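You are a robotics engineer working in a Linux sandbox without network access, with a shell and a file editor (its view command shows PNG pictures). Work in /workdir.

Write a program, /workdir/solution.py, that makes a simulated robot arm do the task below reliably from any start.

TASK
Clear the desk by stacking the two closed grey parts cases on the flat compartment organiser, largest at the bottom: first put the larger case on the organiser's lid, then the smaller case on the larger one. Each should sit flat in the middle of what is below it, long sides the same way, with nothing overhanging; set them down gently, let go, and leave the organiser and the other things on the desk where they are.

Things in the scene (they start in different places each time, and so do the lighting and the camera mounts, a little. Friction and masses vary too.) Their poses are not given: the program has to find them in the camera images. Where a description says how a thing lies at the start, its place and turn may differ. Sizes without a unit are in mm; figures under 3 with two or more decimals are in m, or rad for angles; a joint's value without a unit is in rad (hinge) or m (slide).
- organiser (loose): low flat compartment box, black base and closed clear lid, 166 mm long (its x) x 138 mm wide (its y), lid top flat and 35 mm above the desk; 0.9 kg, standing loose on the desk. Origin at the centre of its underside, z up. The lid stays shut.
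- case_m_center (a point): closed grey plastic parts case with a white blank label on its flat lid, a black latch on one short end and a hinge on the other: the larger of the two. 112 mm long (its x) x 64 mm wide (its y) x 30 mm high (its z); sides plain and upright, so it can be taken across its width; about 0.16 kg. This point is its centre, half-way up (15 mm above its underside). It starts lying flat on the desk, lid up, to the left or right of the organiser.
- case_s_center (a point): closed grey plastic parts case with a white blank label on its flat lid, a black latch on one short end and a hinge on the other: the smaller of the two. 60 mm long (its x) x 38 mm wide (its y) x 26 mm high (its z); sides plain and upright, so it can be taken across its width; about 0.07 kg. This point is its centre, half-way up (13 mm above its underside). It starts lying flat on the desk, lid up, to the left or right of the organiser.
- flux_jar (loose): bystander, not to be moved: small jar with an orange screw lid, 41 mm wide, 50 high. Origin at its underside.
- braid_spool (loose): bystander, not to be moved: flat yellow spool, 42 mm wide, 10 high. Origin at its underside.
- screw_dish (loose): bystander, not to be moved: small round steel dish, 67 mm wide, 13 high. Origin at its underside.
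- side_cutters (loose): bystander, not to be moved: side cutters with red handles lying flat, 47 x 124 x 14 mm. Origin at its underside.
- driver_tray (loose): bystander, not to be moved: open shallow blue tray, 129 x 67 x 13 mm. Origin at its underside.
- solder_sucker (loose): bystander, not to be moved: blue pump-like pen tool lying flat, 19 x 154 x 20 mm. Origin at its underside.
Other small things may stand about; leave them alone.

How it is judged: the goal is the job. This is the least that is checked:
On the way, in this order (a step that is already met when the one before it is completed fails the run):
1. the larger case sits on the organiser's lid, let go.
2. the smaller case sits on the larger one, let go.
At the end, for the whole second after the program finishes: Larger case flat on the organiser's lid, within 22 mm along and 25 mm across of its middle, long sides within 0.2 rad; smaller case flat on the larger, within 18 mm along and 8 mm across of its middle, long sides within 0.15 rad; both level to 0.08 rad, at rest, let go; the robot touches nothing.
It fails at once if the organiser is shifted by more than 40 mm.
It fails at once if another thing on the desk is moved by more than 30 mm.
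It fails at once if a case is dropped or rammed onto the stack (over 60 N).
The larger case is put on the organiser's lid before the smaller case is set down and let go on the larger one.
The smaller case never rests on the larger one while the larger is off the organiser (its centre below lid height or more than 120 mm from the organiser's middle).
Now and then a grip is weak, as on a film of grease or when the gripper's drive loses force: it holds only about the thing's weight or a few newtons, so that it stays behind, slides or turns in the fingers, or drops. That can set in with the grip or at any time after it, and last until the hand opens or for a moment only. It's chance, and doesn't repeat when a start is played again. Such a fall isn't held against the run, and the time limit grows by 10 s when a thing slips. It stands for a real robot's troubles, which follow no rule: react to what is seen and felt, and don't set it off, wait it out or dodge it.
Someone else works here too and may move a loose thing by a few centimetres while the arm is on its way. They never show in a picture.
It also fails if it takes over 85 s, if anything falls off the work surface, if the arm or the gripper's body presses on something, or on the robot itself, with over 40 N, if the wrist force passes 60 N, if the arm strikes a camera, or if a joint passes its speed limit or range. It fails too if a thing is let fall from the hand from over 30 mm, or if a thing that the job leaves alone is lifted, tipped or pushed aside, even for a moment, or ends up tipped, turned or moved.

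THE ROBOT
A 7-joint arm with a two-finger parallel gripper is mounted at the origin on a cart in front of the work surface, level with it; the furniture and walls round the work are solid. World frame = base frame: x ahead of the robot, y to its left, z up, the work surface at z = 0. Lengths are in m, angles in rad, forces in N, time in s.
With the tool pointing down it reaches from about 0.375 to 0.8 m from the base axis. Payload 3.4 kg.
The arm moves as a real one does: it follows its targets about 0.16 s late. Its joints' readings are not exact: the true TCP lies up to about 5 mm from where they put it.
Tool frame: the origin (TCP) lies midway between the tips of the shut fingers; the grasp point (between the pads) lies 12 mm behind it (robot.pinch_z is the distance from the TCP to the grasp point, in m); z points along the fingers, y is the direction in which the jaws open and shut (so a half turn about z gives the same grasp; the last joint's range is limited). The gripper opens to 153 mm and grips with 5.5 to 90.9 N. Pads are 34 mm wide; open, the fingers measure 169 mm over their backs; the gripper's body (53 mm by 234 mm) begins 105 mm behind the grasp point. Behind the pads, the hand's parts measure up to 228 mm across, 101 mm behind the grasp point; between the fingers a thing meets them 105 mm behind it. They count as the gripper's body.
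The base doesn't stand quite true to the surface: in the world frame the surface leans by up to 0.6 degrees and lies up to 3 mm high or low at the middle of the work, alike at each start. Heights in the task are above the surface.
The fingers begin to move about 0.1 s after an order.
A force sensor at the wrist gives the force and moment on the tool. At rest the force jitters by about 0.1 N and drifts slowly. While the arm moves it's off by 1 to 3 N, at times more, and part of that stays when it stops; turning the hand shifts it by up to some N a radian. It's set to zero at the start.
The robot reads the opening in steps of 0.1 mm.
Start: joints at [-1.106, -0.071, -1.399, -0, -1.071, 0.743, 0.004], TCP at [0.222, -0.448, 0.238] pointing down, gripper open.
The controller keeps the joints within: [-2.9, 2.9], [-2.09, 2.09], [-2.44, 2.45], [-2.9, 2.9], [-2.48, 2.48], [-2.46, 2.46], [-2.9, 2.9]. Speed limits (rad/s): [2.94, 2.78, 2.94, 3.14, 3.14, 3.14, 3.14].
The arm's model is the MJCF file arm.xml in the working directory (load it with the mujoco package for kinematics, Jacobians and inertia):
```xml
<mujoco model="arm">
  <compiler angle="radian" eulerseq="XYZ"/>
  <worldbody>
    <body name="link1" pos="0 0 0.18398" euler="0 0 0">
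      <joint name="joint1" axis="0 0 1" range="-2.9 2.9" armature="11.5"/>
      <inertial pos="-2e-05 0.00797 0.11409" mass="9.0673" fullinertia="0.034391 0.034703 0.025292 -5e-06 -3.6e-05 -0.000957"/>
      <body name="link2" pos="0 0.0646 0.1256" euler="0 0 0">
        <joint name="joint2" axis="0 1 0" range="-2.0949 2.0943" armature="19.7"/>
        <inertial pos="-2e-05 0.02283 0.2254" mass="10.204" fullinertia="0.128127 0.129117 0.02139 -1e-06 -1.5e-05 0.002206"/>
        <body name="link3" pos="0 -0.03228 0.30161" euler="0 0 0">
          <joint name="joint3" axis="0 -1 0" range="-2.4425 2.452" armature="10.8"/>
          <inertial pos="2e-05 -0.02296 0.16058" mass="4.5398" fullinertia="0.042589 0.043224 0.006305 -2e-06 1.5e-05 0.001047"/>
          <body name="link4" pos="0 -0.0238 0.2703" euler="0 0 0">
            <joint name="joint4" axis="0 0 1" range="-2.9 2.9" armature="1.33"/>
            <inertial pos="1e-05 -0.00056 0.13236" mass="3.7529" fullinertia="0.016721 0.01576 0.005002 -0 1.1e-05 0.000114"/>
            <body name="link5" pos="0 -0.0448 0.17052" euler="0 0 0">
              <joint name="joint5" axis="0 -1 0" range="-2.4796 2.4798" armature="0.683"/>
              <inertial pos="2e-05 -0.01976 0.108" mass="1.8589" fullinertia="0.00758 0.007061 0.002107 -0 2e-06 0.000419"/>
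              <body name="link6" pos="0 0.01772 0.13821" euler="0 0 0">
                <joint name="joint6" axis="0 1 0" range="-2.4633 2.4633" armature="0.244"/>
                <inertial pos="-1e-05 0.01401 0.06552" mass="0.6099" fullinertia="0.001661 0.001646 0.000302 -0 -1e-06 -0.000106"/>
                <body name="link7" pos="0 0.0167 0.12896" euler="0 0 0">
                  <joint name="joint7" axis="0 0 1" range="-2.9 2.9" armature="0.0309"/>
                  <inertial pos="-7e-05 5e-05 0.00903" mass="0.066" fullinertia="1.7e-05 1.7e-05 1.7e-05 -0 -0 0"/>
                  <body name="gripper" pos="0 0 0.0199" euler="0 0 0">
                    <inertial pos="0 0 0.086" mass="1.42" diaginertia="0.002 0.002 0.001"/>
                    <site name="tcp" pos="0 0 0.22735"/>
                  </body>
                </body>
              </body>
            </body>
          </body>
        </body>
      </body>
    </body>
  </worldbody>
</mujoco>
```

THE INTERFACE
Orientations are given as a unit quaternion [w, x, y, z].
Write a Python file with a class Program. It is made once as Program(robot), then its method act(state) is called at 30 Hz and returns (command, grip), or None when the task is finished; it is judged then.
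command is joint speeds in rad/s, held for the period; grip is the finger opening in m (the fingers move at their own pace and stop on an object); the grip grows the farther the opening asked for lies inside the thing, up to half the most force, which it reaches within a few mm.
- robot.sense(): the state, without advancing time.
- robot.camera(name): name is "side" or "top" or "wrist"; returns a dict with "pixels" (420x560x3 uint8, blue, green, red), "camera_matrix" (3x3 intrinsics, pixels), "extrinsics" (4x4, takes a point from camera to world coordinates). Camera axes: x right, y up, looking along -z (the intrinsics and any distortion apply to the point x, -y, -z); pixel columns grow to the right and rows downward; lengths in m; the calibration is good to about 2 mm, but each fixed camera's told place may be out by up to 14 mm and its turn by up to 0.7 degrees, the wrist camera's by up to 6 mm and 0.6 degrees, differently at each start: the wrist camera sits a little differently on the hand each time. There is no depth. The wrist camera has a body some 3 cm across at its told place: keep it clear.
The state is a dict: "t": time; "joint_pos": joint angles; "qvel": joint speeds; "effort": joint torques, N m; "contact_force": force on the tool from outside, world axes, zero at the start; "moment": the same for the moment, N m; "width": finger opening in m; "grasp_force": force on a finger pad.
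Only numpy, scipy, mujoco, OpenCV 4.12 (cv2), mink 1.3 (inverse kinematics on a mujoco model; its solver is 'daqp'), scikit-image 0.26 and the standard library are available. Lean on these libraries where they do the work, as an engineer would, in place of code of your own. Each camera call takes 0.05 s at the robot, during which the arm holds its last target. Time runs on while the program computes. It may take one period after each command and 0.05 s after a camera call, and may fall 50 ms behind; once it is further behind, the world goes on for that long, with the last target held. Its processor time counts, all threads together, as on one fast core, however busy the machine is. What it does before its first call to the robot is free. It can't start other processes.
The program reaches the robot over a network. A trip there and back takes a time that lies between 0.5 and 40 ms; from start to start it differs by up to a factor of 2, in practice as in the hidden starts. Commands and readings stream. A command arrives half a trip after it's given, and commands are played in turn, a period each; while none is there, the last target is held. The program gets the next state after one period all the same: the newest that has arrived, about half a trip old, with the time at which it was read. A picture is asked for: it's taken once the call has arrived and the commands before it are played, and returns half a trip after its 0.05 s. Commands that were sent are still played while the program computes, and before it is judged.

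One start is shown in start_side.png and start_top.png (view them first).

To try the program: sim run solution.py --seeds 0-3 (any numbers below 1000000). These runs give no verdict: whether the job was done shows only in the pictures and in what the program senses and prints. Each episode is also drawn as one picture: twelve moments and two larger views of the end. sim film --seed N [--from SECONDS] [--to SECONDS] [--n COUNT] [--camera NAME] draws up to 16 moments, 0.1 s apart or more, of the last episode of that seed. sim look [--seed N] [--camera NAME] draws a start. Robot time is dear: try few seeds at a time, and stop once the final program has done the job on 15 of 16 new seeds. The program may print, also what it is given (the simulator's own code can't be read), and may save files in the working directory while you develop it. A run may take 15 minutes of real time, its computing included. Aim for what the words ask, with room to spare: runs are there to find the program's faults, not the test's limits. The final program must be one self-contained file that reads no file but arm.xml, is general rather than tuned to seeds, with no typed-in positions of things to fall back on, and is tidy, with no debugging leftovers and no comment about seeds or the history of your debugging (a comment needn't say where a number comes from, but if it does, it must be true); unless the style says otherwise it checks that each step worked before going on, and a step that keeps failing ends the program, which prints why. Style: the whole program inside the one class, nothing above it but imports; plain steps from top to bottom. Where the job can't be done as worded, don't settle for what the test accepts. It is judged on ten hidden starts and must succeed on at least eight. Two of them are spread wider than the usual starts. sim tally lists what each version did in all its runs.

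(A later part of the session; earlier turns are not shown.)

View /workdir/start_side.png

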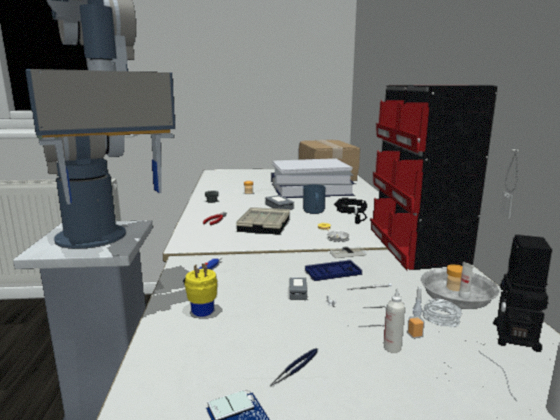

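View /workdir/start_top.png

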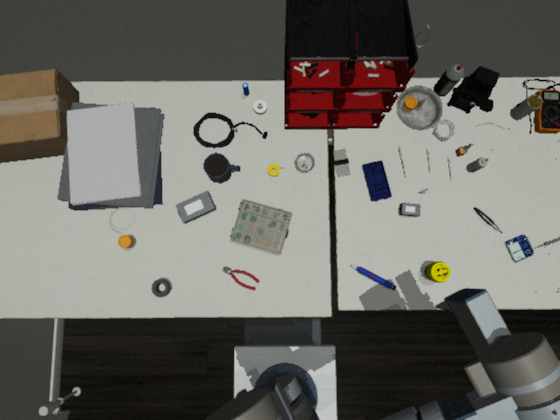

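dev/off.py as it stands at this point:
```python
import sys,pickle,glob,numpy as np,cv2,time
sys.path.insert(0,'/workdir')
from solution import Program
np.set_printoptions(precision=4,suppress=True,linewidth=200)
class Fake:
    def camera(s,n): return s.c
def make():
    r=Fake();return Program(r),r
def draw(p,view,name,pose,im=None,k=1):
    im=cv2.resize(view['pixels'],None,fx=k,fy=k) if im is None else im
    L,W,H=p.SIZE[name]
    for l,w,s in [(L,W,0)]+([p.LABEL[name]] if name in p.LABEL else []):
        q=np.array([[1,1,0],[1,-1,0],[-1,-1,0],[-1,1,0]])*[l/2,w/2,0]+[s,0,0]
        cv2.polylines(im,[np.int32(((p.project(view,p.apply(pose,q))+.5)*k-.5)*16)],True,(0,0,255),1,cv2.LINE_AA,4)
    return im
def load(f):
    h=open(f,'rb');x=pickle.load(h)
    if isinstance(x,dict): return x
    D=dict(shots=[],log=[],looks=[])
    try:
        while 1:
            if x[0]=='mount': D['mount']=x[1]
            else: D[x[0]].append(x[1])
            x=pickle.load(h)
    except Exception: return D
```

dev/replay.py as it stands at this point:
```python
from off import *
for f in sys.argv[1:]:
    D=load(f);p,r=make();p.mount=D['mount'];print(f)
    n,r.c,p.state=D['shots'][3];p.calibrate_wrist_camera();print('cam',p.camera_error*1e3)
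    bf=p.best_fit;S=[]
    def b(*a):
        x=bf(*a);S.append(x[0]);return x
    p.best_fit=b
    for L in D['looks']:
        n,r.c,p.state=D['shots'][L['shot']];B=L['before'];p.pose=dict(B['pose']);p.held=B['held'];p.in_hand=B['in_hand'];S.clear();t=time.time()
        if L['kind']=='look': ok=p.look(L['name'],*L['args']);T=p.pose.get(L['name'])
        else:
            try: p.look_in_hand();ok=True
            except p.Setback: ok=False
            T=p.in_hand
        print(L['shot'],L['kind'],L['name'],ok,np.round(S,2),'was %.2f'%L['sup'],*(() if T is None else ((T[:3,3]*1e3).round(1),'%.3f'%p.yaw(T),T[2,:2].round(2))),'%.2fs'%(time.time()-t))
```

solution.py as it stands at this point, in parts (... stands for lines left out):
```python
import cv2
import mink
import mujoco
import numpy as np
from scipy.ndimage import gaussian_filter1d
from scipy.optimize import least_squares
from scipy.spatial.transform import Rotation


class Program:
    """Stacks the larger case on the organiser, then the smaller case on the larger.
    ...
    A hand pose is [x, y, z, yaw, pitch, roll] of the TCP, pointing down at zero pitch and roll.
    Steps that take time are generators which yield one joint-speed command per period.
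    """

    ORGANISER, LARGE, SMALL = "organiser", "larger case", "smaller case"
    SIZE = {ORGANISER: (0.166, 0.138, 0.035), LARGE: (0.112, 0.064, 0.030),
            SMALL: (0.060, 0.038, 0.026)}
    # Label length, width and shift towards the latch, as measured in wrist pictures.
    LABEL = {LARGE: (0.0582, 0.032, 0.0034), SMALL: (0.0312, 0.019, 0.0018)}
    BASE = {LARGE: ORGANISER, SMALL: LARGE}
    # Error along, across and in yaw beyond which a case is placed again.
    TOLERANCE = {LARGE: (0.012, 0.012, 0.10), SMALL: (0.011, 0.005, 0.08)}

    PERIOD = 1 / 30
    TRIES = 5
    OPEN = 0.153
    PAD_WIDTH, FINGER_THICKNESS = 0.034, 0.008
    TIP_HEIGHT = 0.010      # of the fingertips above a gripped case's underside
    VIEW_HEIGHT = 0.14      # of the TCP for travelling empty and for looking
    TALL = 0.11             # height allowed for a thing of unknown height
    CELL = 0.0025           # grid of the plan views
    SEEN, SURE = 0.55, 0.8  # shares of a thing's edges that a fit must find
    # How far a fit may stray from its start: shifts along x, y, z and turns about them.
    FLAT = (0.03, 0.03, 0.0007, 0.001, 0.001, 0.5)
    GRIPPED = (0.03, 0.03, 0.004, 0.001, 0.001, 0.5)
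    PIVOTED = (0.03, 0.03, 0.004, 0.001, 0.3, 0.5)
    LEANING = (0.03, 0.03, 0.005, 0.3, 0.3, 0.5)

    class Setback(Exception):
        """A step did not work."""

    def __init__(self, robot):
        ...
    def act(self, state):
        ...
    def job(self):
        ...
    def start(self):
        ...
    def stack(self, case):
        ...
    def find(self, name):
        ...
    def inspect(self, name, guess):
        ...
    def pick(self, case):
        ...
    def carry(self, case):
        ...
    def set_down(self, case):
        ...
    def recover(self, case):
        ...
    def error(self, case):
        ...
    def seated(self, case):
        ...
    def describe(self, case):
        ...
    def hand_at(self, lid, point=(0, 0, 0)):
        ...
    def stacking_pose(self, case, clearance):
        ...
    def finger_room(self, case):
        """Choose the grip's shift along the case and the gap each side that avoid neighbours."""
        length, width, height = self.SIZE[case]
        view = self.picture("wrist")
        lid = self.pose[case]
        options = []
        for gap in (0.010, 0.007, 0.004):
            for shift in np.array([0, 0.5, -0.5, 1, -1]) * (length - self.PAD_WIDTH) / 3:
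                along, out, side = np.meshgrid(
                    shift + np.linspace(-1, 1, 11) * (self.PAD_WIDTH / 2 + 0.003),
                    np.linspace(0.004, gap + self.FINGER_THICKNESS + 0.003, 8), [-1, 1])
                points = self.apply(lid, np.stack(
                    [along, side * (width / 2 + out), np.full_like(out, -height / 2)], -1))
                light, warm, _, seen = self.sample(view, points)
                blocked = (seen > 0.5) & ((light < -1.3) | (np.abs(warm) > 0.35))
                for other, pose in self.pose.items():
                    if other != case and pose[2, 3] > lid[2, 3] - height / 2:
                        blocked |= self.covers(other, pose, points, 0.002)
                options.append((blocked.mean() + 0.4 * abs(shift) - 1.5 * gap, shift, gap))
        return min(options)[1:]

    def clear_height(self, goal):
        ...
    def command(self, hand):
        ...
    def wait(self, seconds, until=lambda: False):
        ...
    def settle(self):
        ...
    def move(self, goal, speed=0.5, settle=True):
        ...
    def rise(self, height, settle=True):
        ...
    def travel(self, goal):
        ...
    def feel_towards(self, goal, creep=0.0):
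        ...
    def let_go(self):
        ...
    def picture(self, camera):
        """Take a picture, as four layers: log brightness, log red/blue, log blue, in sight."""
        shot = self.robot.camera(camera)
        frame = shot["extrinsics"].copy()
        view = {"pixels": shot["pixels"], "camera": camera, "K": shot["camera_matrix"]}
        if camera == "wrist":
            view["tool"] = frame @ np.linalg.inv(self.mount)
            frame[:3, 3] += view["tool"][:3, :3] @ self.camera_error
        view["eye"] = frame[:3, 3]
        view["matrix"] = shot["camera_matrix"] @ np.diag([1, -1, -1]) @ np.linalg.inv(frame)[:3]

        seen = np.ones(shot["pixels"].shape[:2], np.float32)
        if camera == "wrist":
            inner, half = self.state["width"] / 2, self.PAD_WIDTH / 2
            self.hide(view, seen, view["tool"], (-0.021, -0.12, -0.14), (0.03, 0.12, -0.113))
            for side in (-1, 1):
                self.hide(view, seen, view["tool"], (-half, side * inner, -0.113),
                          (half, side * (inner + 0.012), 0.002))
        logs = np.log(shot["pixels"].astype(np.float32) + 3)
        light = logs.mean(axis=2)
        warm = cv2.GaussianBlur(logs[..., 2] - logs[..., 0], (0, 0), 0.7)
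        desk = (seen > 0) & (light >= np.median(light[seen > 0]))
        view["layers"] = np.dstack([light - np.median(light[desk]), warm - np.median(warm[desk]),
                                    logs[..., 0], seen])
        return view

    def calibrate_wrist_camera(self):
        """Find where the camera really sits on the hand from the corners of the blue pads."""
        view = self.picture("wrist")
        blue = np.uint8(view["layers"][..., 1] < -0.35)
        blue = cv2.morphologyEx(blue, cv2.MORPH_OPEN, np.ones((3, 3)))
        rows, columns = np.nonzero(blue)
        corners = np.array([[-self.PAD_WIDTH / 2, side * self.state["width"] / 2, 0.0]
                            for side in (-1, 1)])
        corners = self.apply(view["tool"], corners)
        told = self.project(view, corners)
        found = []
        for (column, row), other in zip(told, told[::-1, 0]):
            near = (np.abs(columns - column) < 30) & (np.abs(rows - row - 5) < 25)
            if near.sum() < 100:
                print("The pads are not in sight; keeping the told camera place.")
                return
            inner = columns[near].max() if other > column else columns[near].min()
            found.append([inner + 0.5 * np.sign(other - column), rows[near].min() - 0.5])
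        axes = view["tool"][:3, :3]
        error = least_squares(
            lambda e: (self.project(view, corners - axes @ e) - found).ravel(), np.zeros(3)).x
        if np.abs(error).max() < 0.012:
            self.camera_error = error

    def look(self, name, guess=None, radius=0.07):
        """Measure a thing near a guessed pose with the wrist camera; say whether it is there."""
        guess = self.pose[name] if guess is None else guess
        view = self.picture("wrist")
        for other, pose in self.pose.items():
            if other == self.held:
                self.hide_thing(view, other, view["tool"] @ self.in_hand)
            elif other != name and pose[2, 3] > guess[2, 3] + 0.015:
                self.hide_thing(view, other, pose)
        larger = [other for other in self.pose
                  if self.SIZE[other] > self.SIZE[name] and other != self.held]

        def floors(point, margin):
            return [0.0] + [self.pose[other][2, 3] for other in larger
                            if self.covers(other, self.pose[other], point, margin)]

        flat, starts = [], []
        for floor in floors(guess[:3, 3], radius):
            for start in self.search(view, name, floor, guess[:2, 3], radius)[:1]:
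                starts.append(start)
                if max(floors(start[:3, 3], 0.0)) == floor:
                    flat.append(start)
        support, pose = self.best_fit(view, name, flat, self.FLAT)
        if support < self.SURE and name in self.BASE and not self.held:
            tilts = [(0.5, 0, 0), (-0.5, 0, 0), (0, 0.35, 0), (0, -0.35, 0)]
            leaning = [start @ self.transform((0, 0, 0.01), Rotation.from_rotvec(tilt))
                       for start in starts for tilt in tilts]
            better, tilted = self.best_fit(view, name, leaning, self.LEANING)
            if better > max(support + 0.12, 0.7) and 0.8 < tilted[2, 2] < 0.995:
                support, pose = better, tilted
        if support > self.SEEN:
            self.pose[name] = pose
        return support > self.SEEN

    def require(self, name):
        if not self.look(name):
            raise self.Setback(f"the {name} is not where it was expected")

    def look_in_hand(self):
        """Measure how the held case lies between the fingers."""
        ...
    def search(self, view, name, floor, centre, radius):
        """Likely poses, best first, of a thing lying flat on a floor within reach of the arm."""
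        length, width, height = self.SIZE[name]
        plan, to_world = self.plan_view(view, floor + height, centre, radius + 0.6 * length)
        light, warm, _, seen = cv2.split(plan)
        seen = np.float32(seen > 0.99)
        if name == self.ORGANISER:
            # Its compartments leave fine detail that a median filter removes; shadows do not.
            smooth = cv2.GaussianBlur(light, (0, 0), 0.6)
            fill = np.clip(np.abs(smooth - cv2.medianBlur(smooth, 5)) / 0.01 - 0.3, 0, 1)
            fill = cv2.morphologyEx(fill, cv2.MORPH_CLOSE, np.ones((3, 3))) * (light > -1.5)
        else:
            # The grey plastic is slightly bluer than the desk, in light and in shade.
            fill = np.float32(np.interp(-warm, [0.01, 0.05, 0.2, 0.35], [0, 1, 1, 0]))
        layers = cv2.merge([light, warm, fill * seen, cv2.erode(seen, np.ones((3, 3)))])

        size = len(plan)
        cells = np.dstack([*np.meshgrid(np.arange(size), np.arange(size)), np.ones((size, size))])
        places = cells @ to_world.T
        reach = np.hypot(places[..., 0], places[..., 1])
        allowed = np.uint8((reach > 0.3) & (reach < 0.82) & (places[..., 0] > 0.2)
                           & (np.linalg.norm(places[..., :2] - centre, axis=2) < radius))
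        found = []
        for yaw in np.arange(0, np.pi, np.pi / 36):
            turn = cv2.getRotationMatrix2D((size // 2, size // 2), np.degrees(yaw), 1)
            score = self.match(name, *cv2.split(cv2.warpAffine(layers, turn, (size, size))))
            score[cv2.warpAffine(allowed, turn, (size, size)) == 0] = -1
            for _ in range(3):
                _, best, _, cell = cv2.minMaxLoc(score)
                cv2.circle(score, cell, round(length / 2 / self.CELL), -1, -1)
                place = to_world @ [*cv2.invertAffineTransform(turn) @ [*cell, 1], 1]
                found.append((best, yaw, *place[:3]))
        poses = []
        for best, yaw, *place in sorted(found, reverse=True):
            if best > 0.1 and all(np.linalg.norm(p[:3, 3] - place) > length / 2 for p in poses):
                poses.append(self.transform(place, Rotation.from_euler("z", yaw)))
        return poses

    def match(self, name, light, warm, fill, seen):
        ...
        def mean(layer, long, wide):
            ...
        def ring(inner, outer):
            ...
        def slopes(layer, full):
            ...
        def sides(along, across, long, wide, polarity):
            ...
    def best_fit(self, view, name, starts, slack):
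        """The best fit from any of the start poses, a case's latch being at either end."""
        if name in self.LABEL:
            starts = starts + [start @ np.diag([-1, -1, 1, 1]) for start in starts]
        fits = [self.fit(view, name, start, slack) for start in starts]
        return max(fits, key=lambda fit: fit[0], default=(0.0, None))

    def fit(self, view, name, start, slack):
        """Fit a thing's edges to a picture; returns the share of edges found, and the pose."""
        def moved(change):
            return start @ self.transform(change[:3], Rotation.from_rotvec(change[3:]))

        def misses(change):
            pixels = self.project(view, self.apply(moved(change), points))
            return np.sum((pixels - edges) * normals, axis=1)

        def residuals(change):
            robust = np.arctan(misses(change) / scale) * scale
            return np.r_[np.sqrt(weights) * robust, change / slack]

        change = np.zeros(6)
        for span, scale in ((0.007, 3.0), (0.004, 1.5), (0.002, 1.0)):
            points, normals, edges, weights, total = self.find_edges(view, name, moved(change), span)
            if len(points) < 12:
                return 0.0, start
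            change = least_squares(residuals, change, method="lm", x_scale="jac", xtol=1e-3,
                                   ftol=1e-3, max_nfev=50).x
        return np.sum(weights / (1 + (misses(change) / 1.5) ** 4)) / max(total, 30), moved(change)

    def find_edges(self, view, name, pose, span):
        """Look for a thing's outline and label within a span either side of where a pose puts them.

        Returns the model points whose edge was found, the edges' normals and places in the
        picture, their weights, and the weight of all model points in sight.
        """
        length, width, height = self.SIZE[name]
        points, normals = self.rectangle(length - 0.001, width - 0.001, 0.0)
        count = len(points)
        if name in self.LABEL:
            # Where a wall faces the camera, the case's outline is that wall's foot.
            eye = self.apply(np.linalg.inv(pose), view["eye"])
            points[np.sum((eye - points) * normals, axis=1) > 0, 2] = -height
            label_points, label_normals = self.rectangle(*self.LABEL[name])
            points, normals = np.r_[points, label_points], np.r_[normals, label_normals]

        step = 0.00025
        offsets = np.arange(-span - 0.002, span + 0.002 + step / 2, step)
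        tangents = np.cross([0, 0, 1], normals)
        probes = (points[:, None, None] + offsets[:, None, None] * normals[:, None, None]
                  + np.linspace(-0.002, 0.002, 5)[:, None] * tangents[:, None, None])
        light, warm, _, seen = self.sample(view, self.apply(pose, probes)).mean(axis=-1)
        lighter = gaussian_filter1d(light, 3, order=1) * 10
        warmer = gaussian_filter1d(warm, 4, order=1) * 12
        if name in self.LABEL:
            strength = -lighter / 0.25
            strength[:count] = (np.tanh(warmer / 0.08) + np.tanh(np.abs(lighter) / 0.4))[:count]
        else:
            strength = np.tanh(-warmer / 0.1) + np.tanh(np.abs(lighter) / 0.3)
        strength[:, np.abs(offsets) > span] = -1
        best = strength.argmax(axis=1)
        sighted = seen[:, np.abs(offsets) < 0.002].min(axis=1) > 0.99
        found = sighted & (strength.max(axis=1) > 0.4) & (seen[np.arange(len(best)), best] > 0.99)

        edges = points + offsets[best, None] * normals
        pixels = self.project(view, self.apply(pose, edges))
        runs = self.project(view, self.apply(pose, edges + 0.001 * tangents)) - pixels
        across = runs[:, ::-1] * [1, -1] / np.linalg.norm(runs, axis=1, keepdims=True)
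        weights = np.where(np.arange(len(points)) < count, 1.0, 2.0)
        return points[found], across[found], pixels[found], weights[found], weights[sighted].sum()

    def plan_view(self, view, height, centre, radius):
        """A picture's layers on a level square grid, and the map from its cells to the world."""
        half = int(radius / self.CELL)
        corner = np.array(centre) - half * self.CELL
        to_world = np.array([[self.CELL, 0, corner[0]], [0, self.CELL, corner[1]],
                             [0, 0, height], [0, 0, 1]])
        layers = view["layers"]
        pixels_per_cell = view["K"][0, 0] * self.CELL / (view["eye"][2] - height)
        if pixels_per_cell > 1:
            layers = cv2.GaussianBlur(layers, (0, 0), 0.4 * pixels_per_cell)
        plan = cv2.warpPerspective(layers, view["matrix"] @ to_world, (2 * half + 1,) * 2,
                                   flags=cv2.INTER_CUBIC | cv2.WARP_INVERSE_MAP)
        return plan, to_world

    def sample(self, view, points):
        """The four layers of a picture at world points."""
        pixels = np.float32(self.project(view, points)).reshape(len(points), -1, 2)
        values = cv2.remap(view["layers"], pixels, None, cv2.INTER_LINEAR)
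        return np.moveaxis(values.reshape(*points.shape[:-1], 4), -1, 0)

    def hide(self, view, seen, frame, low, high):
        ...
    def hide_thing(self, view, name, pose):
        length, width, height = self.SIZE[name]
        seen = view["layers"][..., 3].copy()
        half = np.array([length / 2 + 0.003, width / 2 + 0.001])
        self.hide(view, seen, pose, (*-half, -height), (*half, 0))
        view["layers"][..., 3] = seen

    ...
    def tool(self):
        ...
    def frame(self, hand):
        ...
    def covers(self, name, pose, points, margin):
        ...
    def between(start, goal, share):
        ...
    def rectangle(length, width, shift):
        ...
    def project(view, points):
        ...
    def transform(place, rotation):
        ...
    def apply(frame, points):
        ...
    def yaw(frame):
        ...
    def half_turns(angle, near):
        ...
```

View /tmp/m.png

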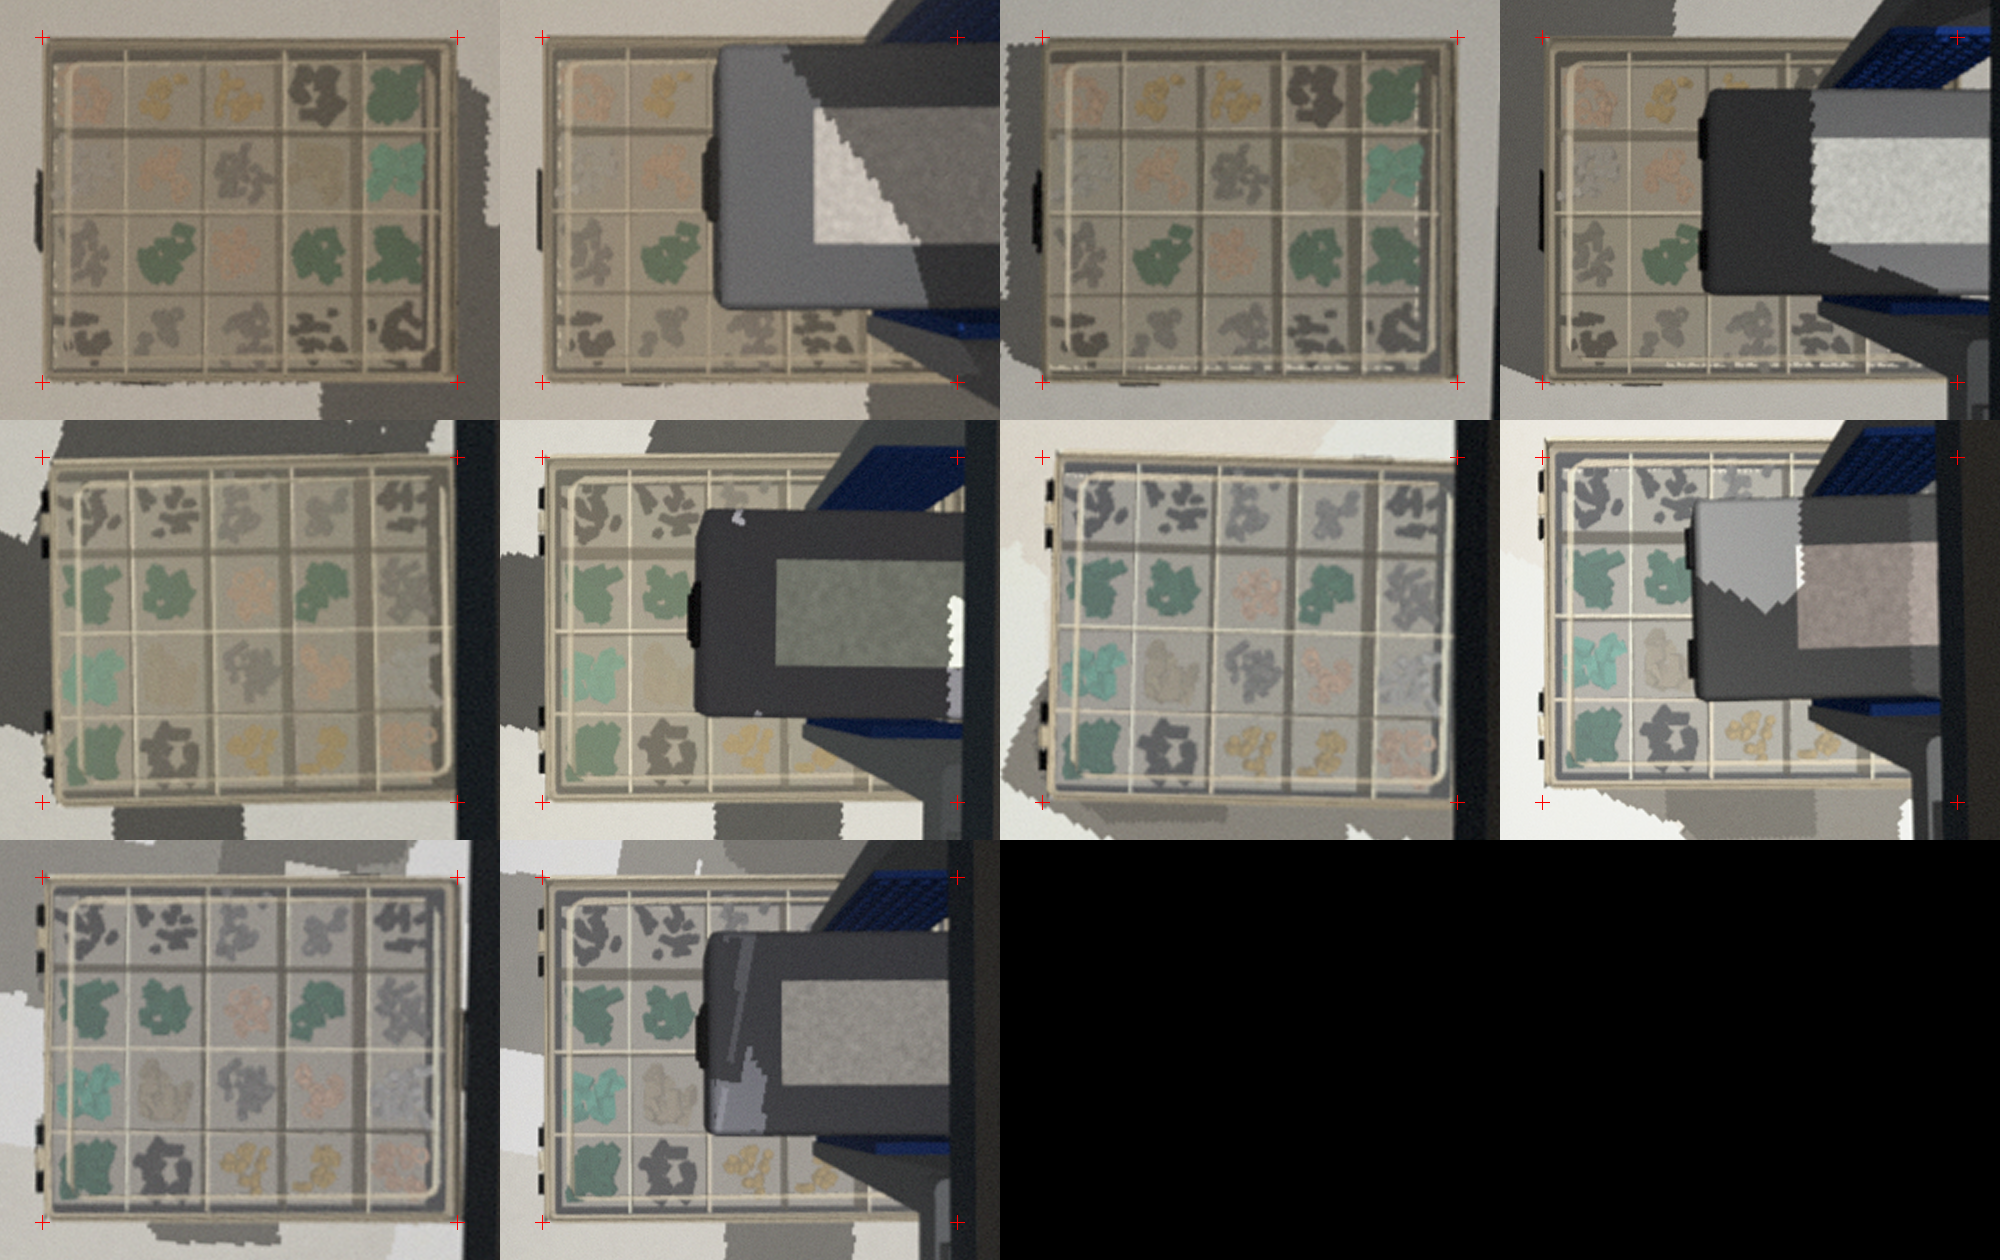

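```bash
cd /workdir; cat > dev/ed.py <<'E'
s=open('/workdir/solution.py').read()
def between(a,b,new):
    global s
    i=s.index(a);j=s.index(b,i);s=s[:i]+new+s[j:]
def rep(a,b):
    global s
    assert s.count(a)==1,(a,s.count(a));s=s.replace(a,b)
def save(): open('/workdir/solution.py','w').write(s)
E
python - <<'E'
import sys; sys.path.insert(0,'dev')
from ed import *
rep("from scipy.ndimage import gaussian_filter1d","from scipy.ndimage import gaussian_filter1d, shift as shifted, uniform_filter1d")
rep("from scipy.ndimage import gaussian_filter1d, shift as shifted, uniform_filter1d","from scipy.ndimage import gaussian_filter1d, uniform_filter1d")
rep("    # Label length, width and shift towards the latch, as measured in wrist pictures.\n","    # Measured in wrist pictures: a label's length, width and shift towards the latch, and the\n    # length and width of the organiser's 5 x 4 compartments.\n")
rep("    BASE = {","    COMPARTMENT = (0.0317, 0.033)\n    BASE = {")
rep("GRIPPED = (0.03, 0.03, 0.004,","GRIPPED = (0.03, 0.03, 0.001,")
between("    def find_edges","    def plan_view",'''    def find_edges(self, view, name, pose, span):
        """Look for a thing's edges within a span either side of where a pose puts them.

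        Returns the model points whose edge was found, the edges' normals and places in the
        picture, their weights, and the weight of all model points in sight.
        """
        length, width, height = self.SIZE[name]
        points, normals = self.rectangle(length - 0.001, width - 0.001, 0.0)
        if name == self.ORGANISER:
            marks = self.dividers()
        else:
            marks = self.rectangle(*self.LABEL[name])
            # Where a wall faces the camera, the case's outline is that wall's foot.
            eye = self.apply(np.linalg.inv(pose), view["eye"])
            points[np.sum((eye - points) * normals, axis=1) > 0, 2] = -height
        outline = np.arange(len(points) + len(marks[0])) < len(points)
        points, normals = np.r_[points, marks[0]], np.r_[normals, marks[1]]

        # Profiles across the edges, in steps of a quarter of a millimetre.
        offsets = np.arange(-span - 0.006, span + 0.0061, 0.00025)
        tangents = np.cross([0, 0, 1], normals)
        probes = (points[:, None, None] + offsets[:, None, None] * normals[:, None, None]
                  + np.linspace(-0.002, 0.002, 5)[:, None] * tangents[:, None, None])
        light, warm, seen = self.sample(view, self.apply(pose, probes)).mean(axis=-1)
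        lighter = gaussian_filter1d(light, 2.5, order=1) * 10
        warmer = gaussian_filter1d(warm, 4, order=1) * 12
        plain = 1 / (1 + (uniform_filter1d(np.abs(lighter), 12) / 0.1) ** 2)
        plain_inside, plain_outside = np.roll(plain, 16, axis=1), np.roll(plain, -16, axis=1)
        if name == self.ORGANISER:
            rim = (np.tanh(-warmer / 0.1) + np.tanh(np.abs(lighter) / 0.3)) * plain_outside
            mark = (light - np.maximum(np.roll(light, 6, axis=1), np.roll(light, -6, axis=1))) / 0.1
        else:
            rim = np.tanh(warmer / 0.08) + np.tanh(np.abs(lighter) / 0.4)
            mark = -lighter / 0.4 * plain_inside * plain_outside
        strength = np.where(outline[:, None], rim, mark) * (seen > 0.99) * (np.abs(offsets) <= span)
        sighted = seen[:, np.abs(offsets) < 0.003].min(axis=1) > 0.99
        found = sighted & (strength.max(axis=1) > 0.3)

        edges = points + offsets[strength.argmax(axis=1), None] * normals
        pixels = self.project(view, self.apply(pose, edges))
        runs = self.project(view, self.apply(pose, edges + 0.001 * tangents)) - pixels
        across = runs[:, ::-1] * [1, -1] / np.linalg.norm(runs, axis=1, keepdims=True)
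        weights = np.where(outline, 1.0, 2.0)
        return points[found], across[found], pixels[found], weights[found], weights[sighted].sum()

    def dividers(self):
        """Points on the organiser's dividers, two to each compartment side, and their normals."""
        crosswise = [(x, y, 0) for x in np.arange(-1.5, 2) for y in np.arange(-1.25, 1.5, 0.5)]
        lengthwise = [(x, y, 0) for y in (-1, 0, 1) for x in np.arange(-1.75, 2, 0.5)]
        normals = [(1, 0, 0)] * len(crosswise) + [(0, 1, 0)] * len(lengthwise)
        return np.array(crosswise + lengthwise) * [*self.COMPARTMENT, 0], np.array(normals)

''')
rep("as four layers: log brightness, log red/blue, log blue, in sight.","as layers: log brightness and log red/blue against the desk, in sight.")
rep("warm - np.median(warm[desk]),\n                                    logs[..., 0], seen])","warm - np.median(warm[desk]),\n                                    seen])")
rep("light, warm, _, seen = self.sample","light, warm, seen = self.sample")
rep("light, warm, _, seen = cv2.split","light, warm, seen = cv2.split")
rep("The four layers","The layers")
rep("points.shape[:-1], 4)","points.shape[:-1], 3)")
rep('seen = view["layers"][..., 3].copy()','seen = view["layers"][..., 2].copy()')
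rep('view["layers"][..., 3] = seen','view["layers"][..., 2] = seen')
rep("((0.007, 3.0), (0.004, 1.5), (0.002, 1.0))","((0.007, 3.0), (0.004, 1.5), (0.003, 1.0))")
rep("max(total, 30)","max(total, 40)")
rep('''        """The best fit from any of the start poses, a case's latch being at either end."""
        if name in self.LABEL:
            starts = starts + [start @ np.diag([-1, -1, 1, 1]) for start in starts]
''','''        """The best fit from any of the start poses."""
''')
between("        flat, starts = [], []","    def require",'''        starts = [start for floor in floors(guess[:3, 3], radius)
                  for start in self.search(view, name, floor, guess[:2, 3], radius)[:2]]
        starts += [start @ np.diag([-1, -1, 1, 1]) for start in starts if name in self.LABEL]
        resting = [start for start in starts if
                   abs(start[2, 3] - self.SIZE[name][2] - max(floors(start[:3, 3], 0.0))) < 0.001]
        known = self.resting_pose(name, guess, max(floors(guess[:3, 3], 0.0)))
        support, pose = self.best_fit(view, name, [known], self.FLAT)
        better, moved = self.best_fit(view, name, resting, self.FLAT)
        if better > support + 0.03:
            support, pose = better, moved
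        if support < self.SURE and name in self.BASE and not self.held:
            tilts = [(0.5, 0, 0), (-0.5, 0, 0), (0, 0.35, 0), (0, -0.35, 0)]
            leaning = [start @ self.transform((0, 0, 0.01), Rotation.from_rotvec(tilt))
                       for start in starts for tilt in tilts]
            better, tilted = self.best_fit(view, name, leaning, self.LEANING)
            if better > max(support + 0.12, 0.7) and 0.8 < tilted[2, 2] < 0.995:
                support, pose = better, tilted
        if support > self.SEEN:
            self.pose[name] = pose
        return support > self.SEEN

    def resting_pose(self, name, pose, floor):
        """The pose of a thing laid flat on a floor, keeping its place and turn."""
        return self.transform((*pose[:2, 3], floor + self.SIZE[name][2]),
                              Rotation.from_euler("z", self.yaw(pose)))

''')
rep("inner + 0.5 * np.sign(other - column), rows[near].min() - 0.5]","inner, rows[near].min()]")
save()
E
cat > dev/replay.py <<'E'
from off import *
# re-run the perception along a logged run, carrying the new estimates forward
for k,f in enumerate(sys.argv[2:]):
    D=load(f);p,r=make();p.mount=D['mount'];print(f)
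    n,r.c,p.state=D['shots'][3];p.calibrate_wrist_camera();print('cam',p.camera_error*1e3)
    bf=p.best_fit;S=[];o=[]
    def b(*a):
        x=bf(*a);S.append(x[0]);return x
    p.best_fit=b;prev=None
    for L in D['looks'][:int(sys.argv[1])]:
        n,r.c,p.state=D['shots'][L['shot']];B=L['before']
        if prev and not B['held']: p.pose[prev]=B['pose'][prev]
        if B['held'] and not prev: p.in_hand=B['in_hand']
        prev=p.held=B['held'];S.clear();t=time.time()
        if L['kind']=='look':
            a=L['args']
            if a and L['name'] in p.pose: a=(p.pose[L['name']],a[1])
            ok=p.look(L['name'],*a);T=p.pose.get(L['name'])
        else:
            try: p.look_in_hand();ok=True
            except p.Setback: ok=False
            T=p.in_hand
        print(' ',L['shot'],L['kind'],L['name'][:5],ok,np.round(S,2),*(() if T is None else ((T[:3,3]*1e3).round(1),'%.3f'%p.yaw(T),T[2,:2].round(2) if T[2,2]**2<.999 else '')),'%.2fs'%(time.time()-t))
E
python dev/replay.py 30 data/r*
```

```text
data/r1799218752381129022.pkl
cam [-4.3187 -2.7207  3.3849]
  2 look organ True [0.46 0.7 ] [410.3 135.   35.8] 2.909  0.14s
  4 look organ True [0.71 0.71] [410.3 135.   35.9] 2.910  0.10s
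  5 look large True [0.   0.92] [ 519.6 -305.9   31.6] 1.199  0.17s
  7 look large True [0.85 0.86] [ 518.9 -305.    32.7] 1.199  0.16s
  8 hand large True [0.73 0.75] [ -5.4   1.1 -21.5] 3.141 [ 0.04 -0.  ] 0.28s
  9 hand large True [0.73 0.73] [ -5.5   1.2 -21.9] 3.139 [ 0.04 -0.  ] 0.28s
  10 look organ True [0.68 0.68] [409.9 135.1  35.1] 2.909  0.10s
  11 look large True [0.94 0.94] [410.7 135.9  65.7] -0.232  0.19s
  12 look organ True [0.84 0.84] [409.4 135.   35.6] 2.909  0.10s
  13 look small True [0.12 0.94] [410.3 400.4  26.1] 1.144  0.16s
  15 look small True [0.97 0.97] [410.  399.8  25.4] 1.145  0.15s
  16 hand small True [0.97] [ -6.3   0.8 -20. ] 3.140  0.03s
  17 hand small True [0.86] [ -6.3   0.7 -20.3] -3.125  0.04s
  18 look large True [0.96 0.96] [410.3 136.   66.2] -0.232  0.20s
  19 look small True [0.82 0.83] [413.3 137.6  92.1] -0.222  0.21s
  20 look large True [0.92 0.92] [410.4 136.1  65.6] -0.234  0.18s
data/r1799219055088943449.pkl
cam [-5.4733  1.8263 -0.8309]
  2 look organ True [0.69 0.7 ] [477.6  80.8  36.3] 1.939  0.15s
  4 look organ True [0.68 0.68] [477.7  80.8  36.2] 1.941  0.10s
  5 look large True [0.33 0.9 ] [ 458.5 -309.4   31.6] 1.006  0.19s
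  7 look large True [0.86 0.85] [ 458.3 -309.3   33. ] 1.016  0.17s
  8 hand large True [0.58 0.69] [ -2.3  -0.1 -21.7] -0.006  0.28s
  9 hand large True [0.86] [ -1.2   0.  -23.4] 0.001  0.04s
  10 look organ True [0.77 0.78] [477.1  81.5  35.8] 1.944  0.10s
  11 look large True [0.91 0.91] [477.   83.1  67.6] 1.947  0.24s
  12 look organ True [0.81 0.81] [476.7  82.6  36.5] 1.942  0.10s
  13 look small True [0.76 0.9 ] [427.8 233.8  26.3] -2.739  0.18s
  15 look small True [0.93 0.93] [427.  233.6  26.9] -2.746  0.16s
  16 hand small True [0.83] [ -0.4   0.2 -17.3] -0.006  0.04s
  17 hand small True [0.82] [ -0.6   0.4 -17.9] 0.000  0.04s
  18 look large True [0.88 0.88] [475.3  86.1  67.5] 1.937  0.18s
  19 look organ True [0.75 0.75] [473.8  87.   36.8] 1.941  0.10s
  20 look small True [0.89 0.9 ] [477.1  86.6  94. ] 1.953  0.28s
  21 look large True [0.89 0.41] [476.5  85.2  68. ] 1.944  0.19s
  23 look small True [0.85 0.88] [476.4  86.6  94.6] 1.950  0.20s
  24 look large True [0.87 0.29] [477.2  85.5  67.4] 1.949  0.17s
  25 look organ True [0.58 0.55] [475.5  87.3  36.2] 1.938  0.10s
data/r1799219055252817709.pkl
cam [-1.541  0.181  1.903]
  2 look organ True [0.44 0.68] [425.2  68.5  36.3] 2.021  0.16s
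  4 look organ True [0.67 0.67] [425.2  68.6  36.2] 2.022  0.10s
  5 look large True [0.05 0.96] [ 511.6 -278.3   32. ] -0.865  0.19s
  7 look large True [0.92 0.93] [ 511.7 -278.8   33.8] -0.865  0.17s
  8 hand large True [0.91] [ -0.   -0.9 -19.5] -3.139  0.04s
  9 hand large True [0.78 0.94] [ -0.7  -0.3 -23.9] -3.141  0.30s
  10 look organ True [0.7  0.71] [424.7  69.5  35.6] 2.020  0.10s
  11 look large True [0.91 0.91] [426.   70.7  67.2] -1.128  0.22s
  12 look organ True [0.66 0.67] [424.8  69.3  36.4] 2.023  0.11s
  13 look small True [0.27 0.94] [360.8 408.7  26.7] 2.437  0.17s
  15 look small True [0.9  0.89] [360.4 407.6  26.7] 2.439  0.16s
  16 hand small True [0.95] [ -0.9  -0.5 -17.2] -0.001  0.04s
  17 hand small True [0.89] [ -1.3  -0.1 -19.1] 0.001  0.04s
  18 look large True [0.96 0.96] [426.   70.5  66.8] -1.130  0.20s
  19 look organ True [0.68 0.68] [424.5  70.3  36. ] 2.017  0.10s
  20 look small True [0.72 0.72 0.75] [426.5  71.7  93. ] 2.007  1.68s
  21 look large True [0.9  0.55] [426.1  71.7  66.2] -1.127  0.19s
  23 look small True [0.84 0.84] [426.   71.6  93.5] 2.016  0.20s
  24 look large True [0.88 0.54] [425.9  71.1  66.1] -1.122  0.22s
  25 look organ False [0.54 0.54] [424.5  70.3  36. ] 2.017  0.10s
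  27 look large True [0.75 0.75 0.72] [424.9  70.7  65.9] -1.122  1.09s
  28 look large True [0.74 0.4  0.57] [425.3  71.2  65.9] -1.124  1.11s
  29 look organ True [0.59 0.59] [427.7  69.4  35.4] 2.004  0.10s
  31 look large False [0.5  0.5  0.63] [425.3  71.2  65.9] -1.124  1.11s
  32 look large True [0.61 0.56 0.75] [425.   70.7  65.4] -1.128  1.07s
  34 look large True [0.74 0.74 0.77] [424.1  71.1  65.3] -1.126  1.10s
  35 look large True [0.92 0.44] [425.7  71.   65.5] -1.122  0.28s
  36 look organ True [0.57 0.57] [426.5  70.6  36.3] 1.997  0.10s
  37 look small True [0.81 0.8 ] [426.7  72.   92.3] 2.016  0.22s
  38 look large True [0.93 0.47] [426.2  71.6  66.4] -1.128  0.18s
data/r1799219055268202189.pkl
cam [ 2.6995  1.999  -4.4694]
  2 look organ True [0.71 0.71] [433.9 115.5  37.2] 2.323  0.15s
  4 look organ True [0.71 0.71] [434.  115.5  37.1] 2.322  0.10s
  5 look large True [0.93 0.93] [524.1 321.9  31.3] 2.781  0.17s
  7 look large True [0.72 0.73 0.77] [523.6 321.4  31.5] 2.781  0.58s
  8 look large True [0.91 0.91] [524.  321.9  31.3] 2.779  0.16s
  10 look large True [0.72 0.73 0.78] [523.6 321.4  31.4] 2.778  0.60s
  11 look large True [0.91 0.91] [524.  321.9  31.3] 2.781  0.15s
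  13 look large True [0.72 0.73 0.78] [523.6 321.5  31.5] 2.780  0.57s
  14 look large True [0.91 0.91] [524.  321.9  31.3] 2.780  0.15s
  16 look large True [0.72 0.74 0.78] [523.5 321.5  31.5] 2.779  0.57s
  17 look large True [0.9  0.91] [524.  321.9  31.3] 2.780  0.15s
  19 look large True [0.71 0.73 0.78] [523.5 321.5  31.4] 2.779  0.57s
  20 hand large True [0.86] [ -0.6  -0.1 -21.3] -0.005  0.03s
  21 hand large True [0.88] [ -0.6   0.  -21.8] 0.005  0.03s
  22 look organ True [0.63 0.63] [433.7 116.4  35.9] 2.324  0.10s
  23 look large True [0.89 0.89] [437.2 120.6  67.8] 2.329  0.22s
  24 look organ True [0.77 0.78] [433.5 115.7  36.2] 2.336  0.10s
  25 look small False [0.18 0.36 0.45] 0.64s
  26 look small True [0.85 0.95] [ 560.4 -297.4   27.4] -1.012  0.18s
  28 look small True [0.95 0.95] [ 559.3 -297.    28.7] -1.011  0.17s
  29 look small True [0.97 0.97] [ 559.4 -297.5   27.3] -1.025  0.18s
  31 look small True [0.93 0.93] [ 558.6 -297.2   28.7] -1.018  0.16s
  32 hand small True [0.96] [ -0.5  -0.6 -17.4] -3.136  0.03s
  33 hand small True [0.62 0.64] [ -0.6  -0.4 -18.8] -3.133  0.27s
  34 look large True [0.88 0.42] [436.9 120.6  67.2] 2.320  0.19s
  35 look large True [0.87 0.87] [437.3 120.5  67.6] 2.329  0.22s
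  36 look small True [0.96 0.96] [ 559.  -297.7   27.3] -1.029  0.18s
  38 look small True [0.95 0.95] [ 558.2 -297.3   28.7] -1.027  0.17s
  39 hand small True [0.96] [ -0.5  -0.7 -17.3] -3.139  0.04s
  40 hand small True [0.82] [ -1.3  -0.5 -18.8] 3.138  0.04s
data/r1799219055368058323.pkl
cam [-0.2993  0.5492 -4.7139]
  2 look organ True [0.18 0.61] [489.1 -26.2  36.8] 1.764  0.15s
  4 look organ True [0.6  0.61] [489.1 -26.2  36.8] 1.764  0.09s
  5 look large True [0.09 0.96] [ 532.9 -259.1   32.5] 0.183  0.18s
  7 look large True [0.93 0.93] [ 531.9 -259.2   32.8] 0.182  0.16s
  8 hand large True [0.89] [ -1.2   0.  -22.3] 3.136  0.03s
  9 hand large True [0.88] [ -1.5   0.1 -23.3] 3.139  0.03s
  10 look organ True [0.73 0.73] [489.1 -26.2  36.2] 1.763  0.10s
  11 look large True [0.9  0.91] [489.5 -24.3  67.7] -1.380  0.22s
  12 look organ False [0.54 0.54] [489.1 -26.2  36.2] 1.763  0.10s
  13 look small True [0.15 0.83] [623.  329.9  26.3] -1.507  0.17s
  15 look small True [0.94 0.94] [622.4 329.6  26.9] -1.505  0.16s
  16 hand small True [0.78 0.78] [ -0.6   0.1 -16.8] -0.002  0.28s
  17 hand small True [0.74 0.75] [ -0.8   0.1 -17.4] 0.001  0.30s
  18 look large True [0.89 0.89] [488.1 -20.9  66.9] -1.384  0.22s
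  19 look organ True [0.76 0.75] [486.  -20.9  36.1] 1.760  0.11s
  20 look small True [0.75 0.76 0.8 ] [489.8 -22.6  92.8] -1.414  1.63s
  21 look large True [0.88 0.39] [488.7 -20.1  66.8] -1.385  0.19s
```

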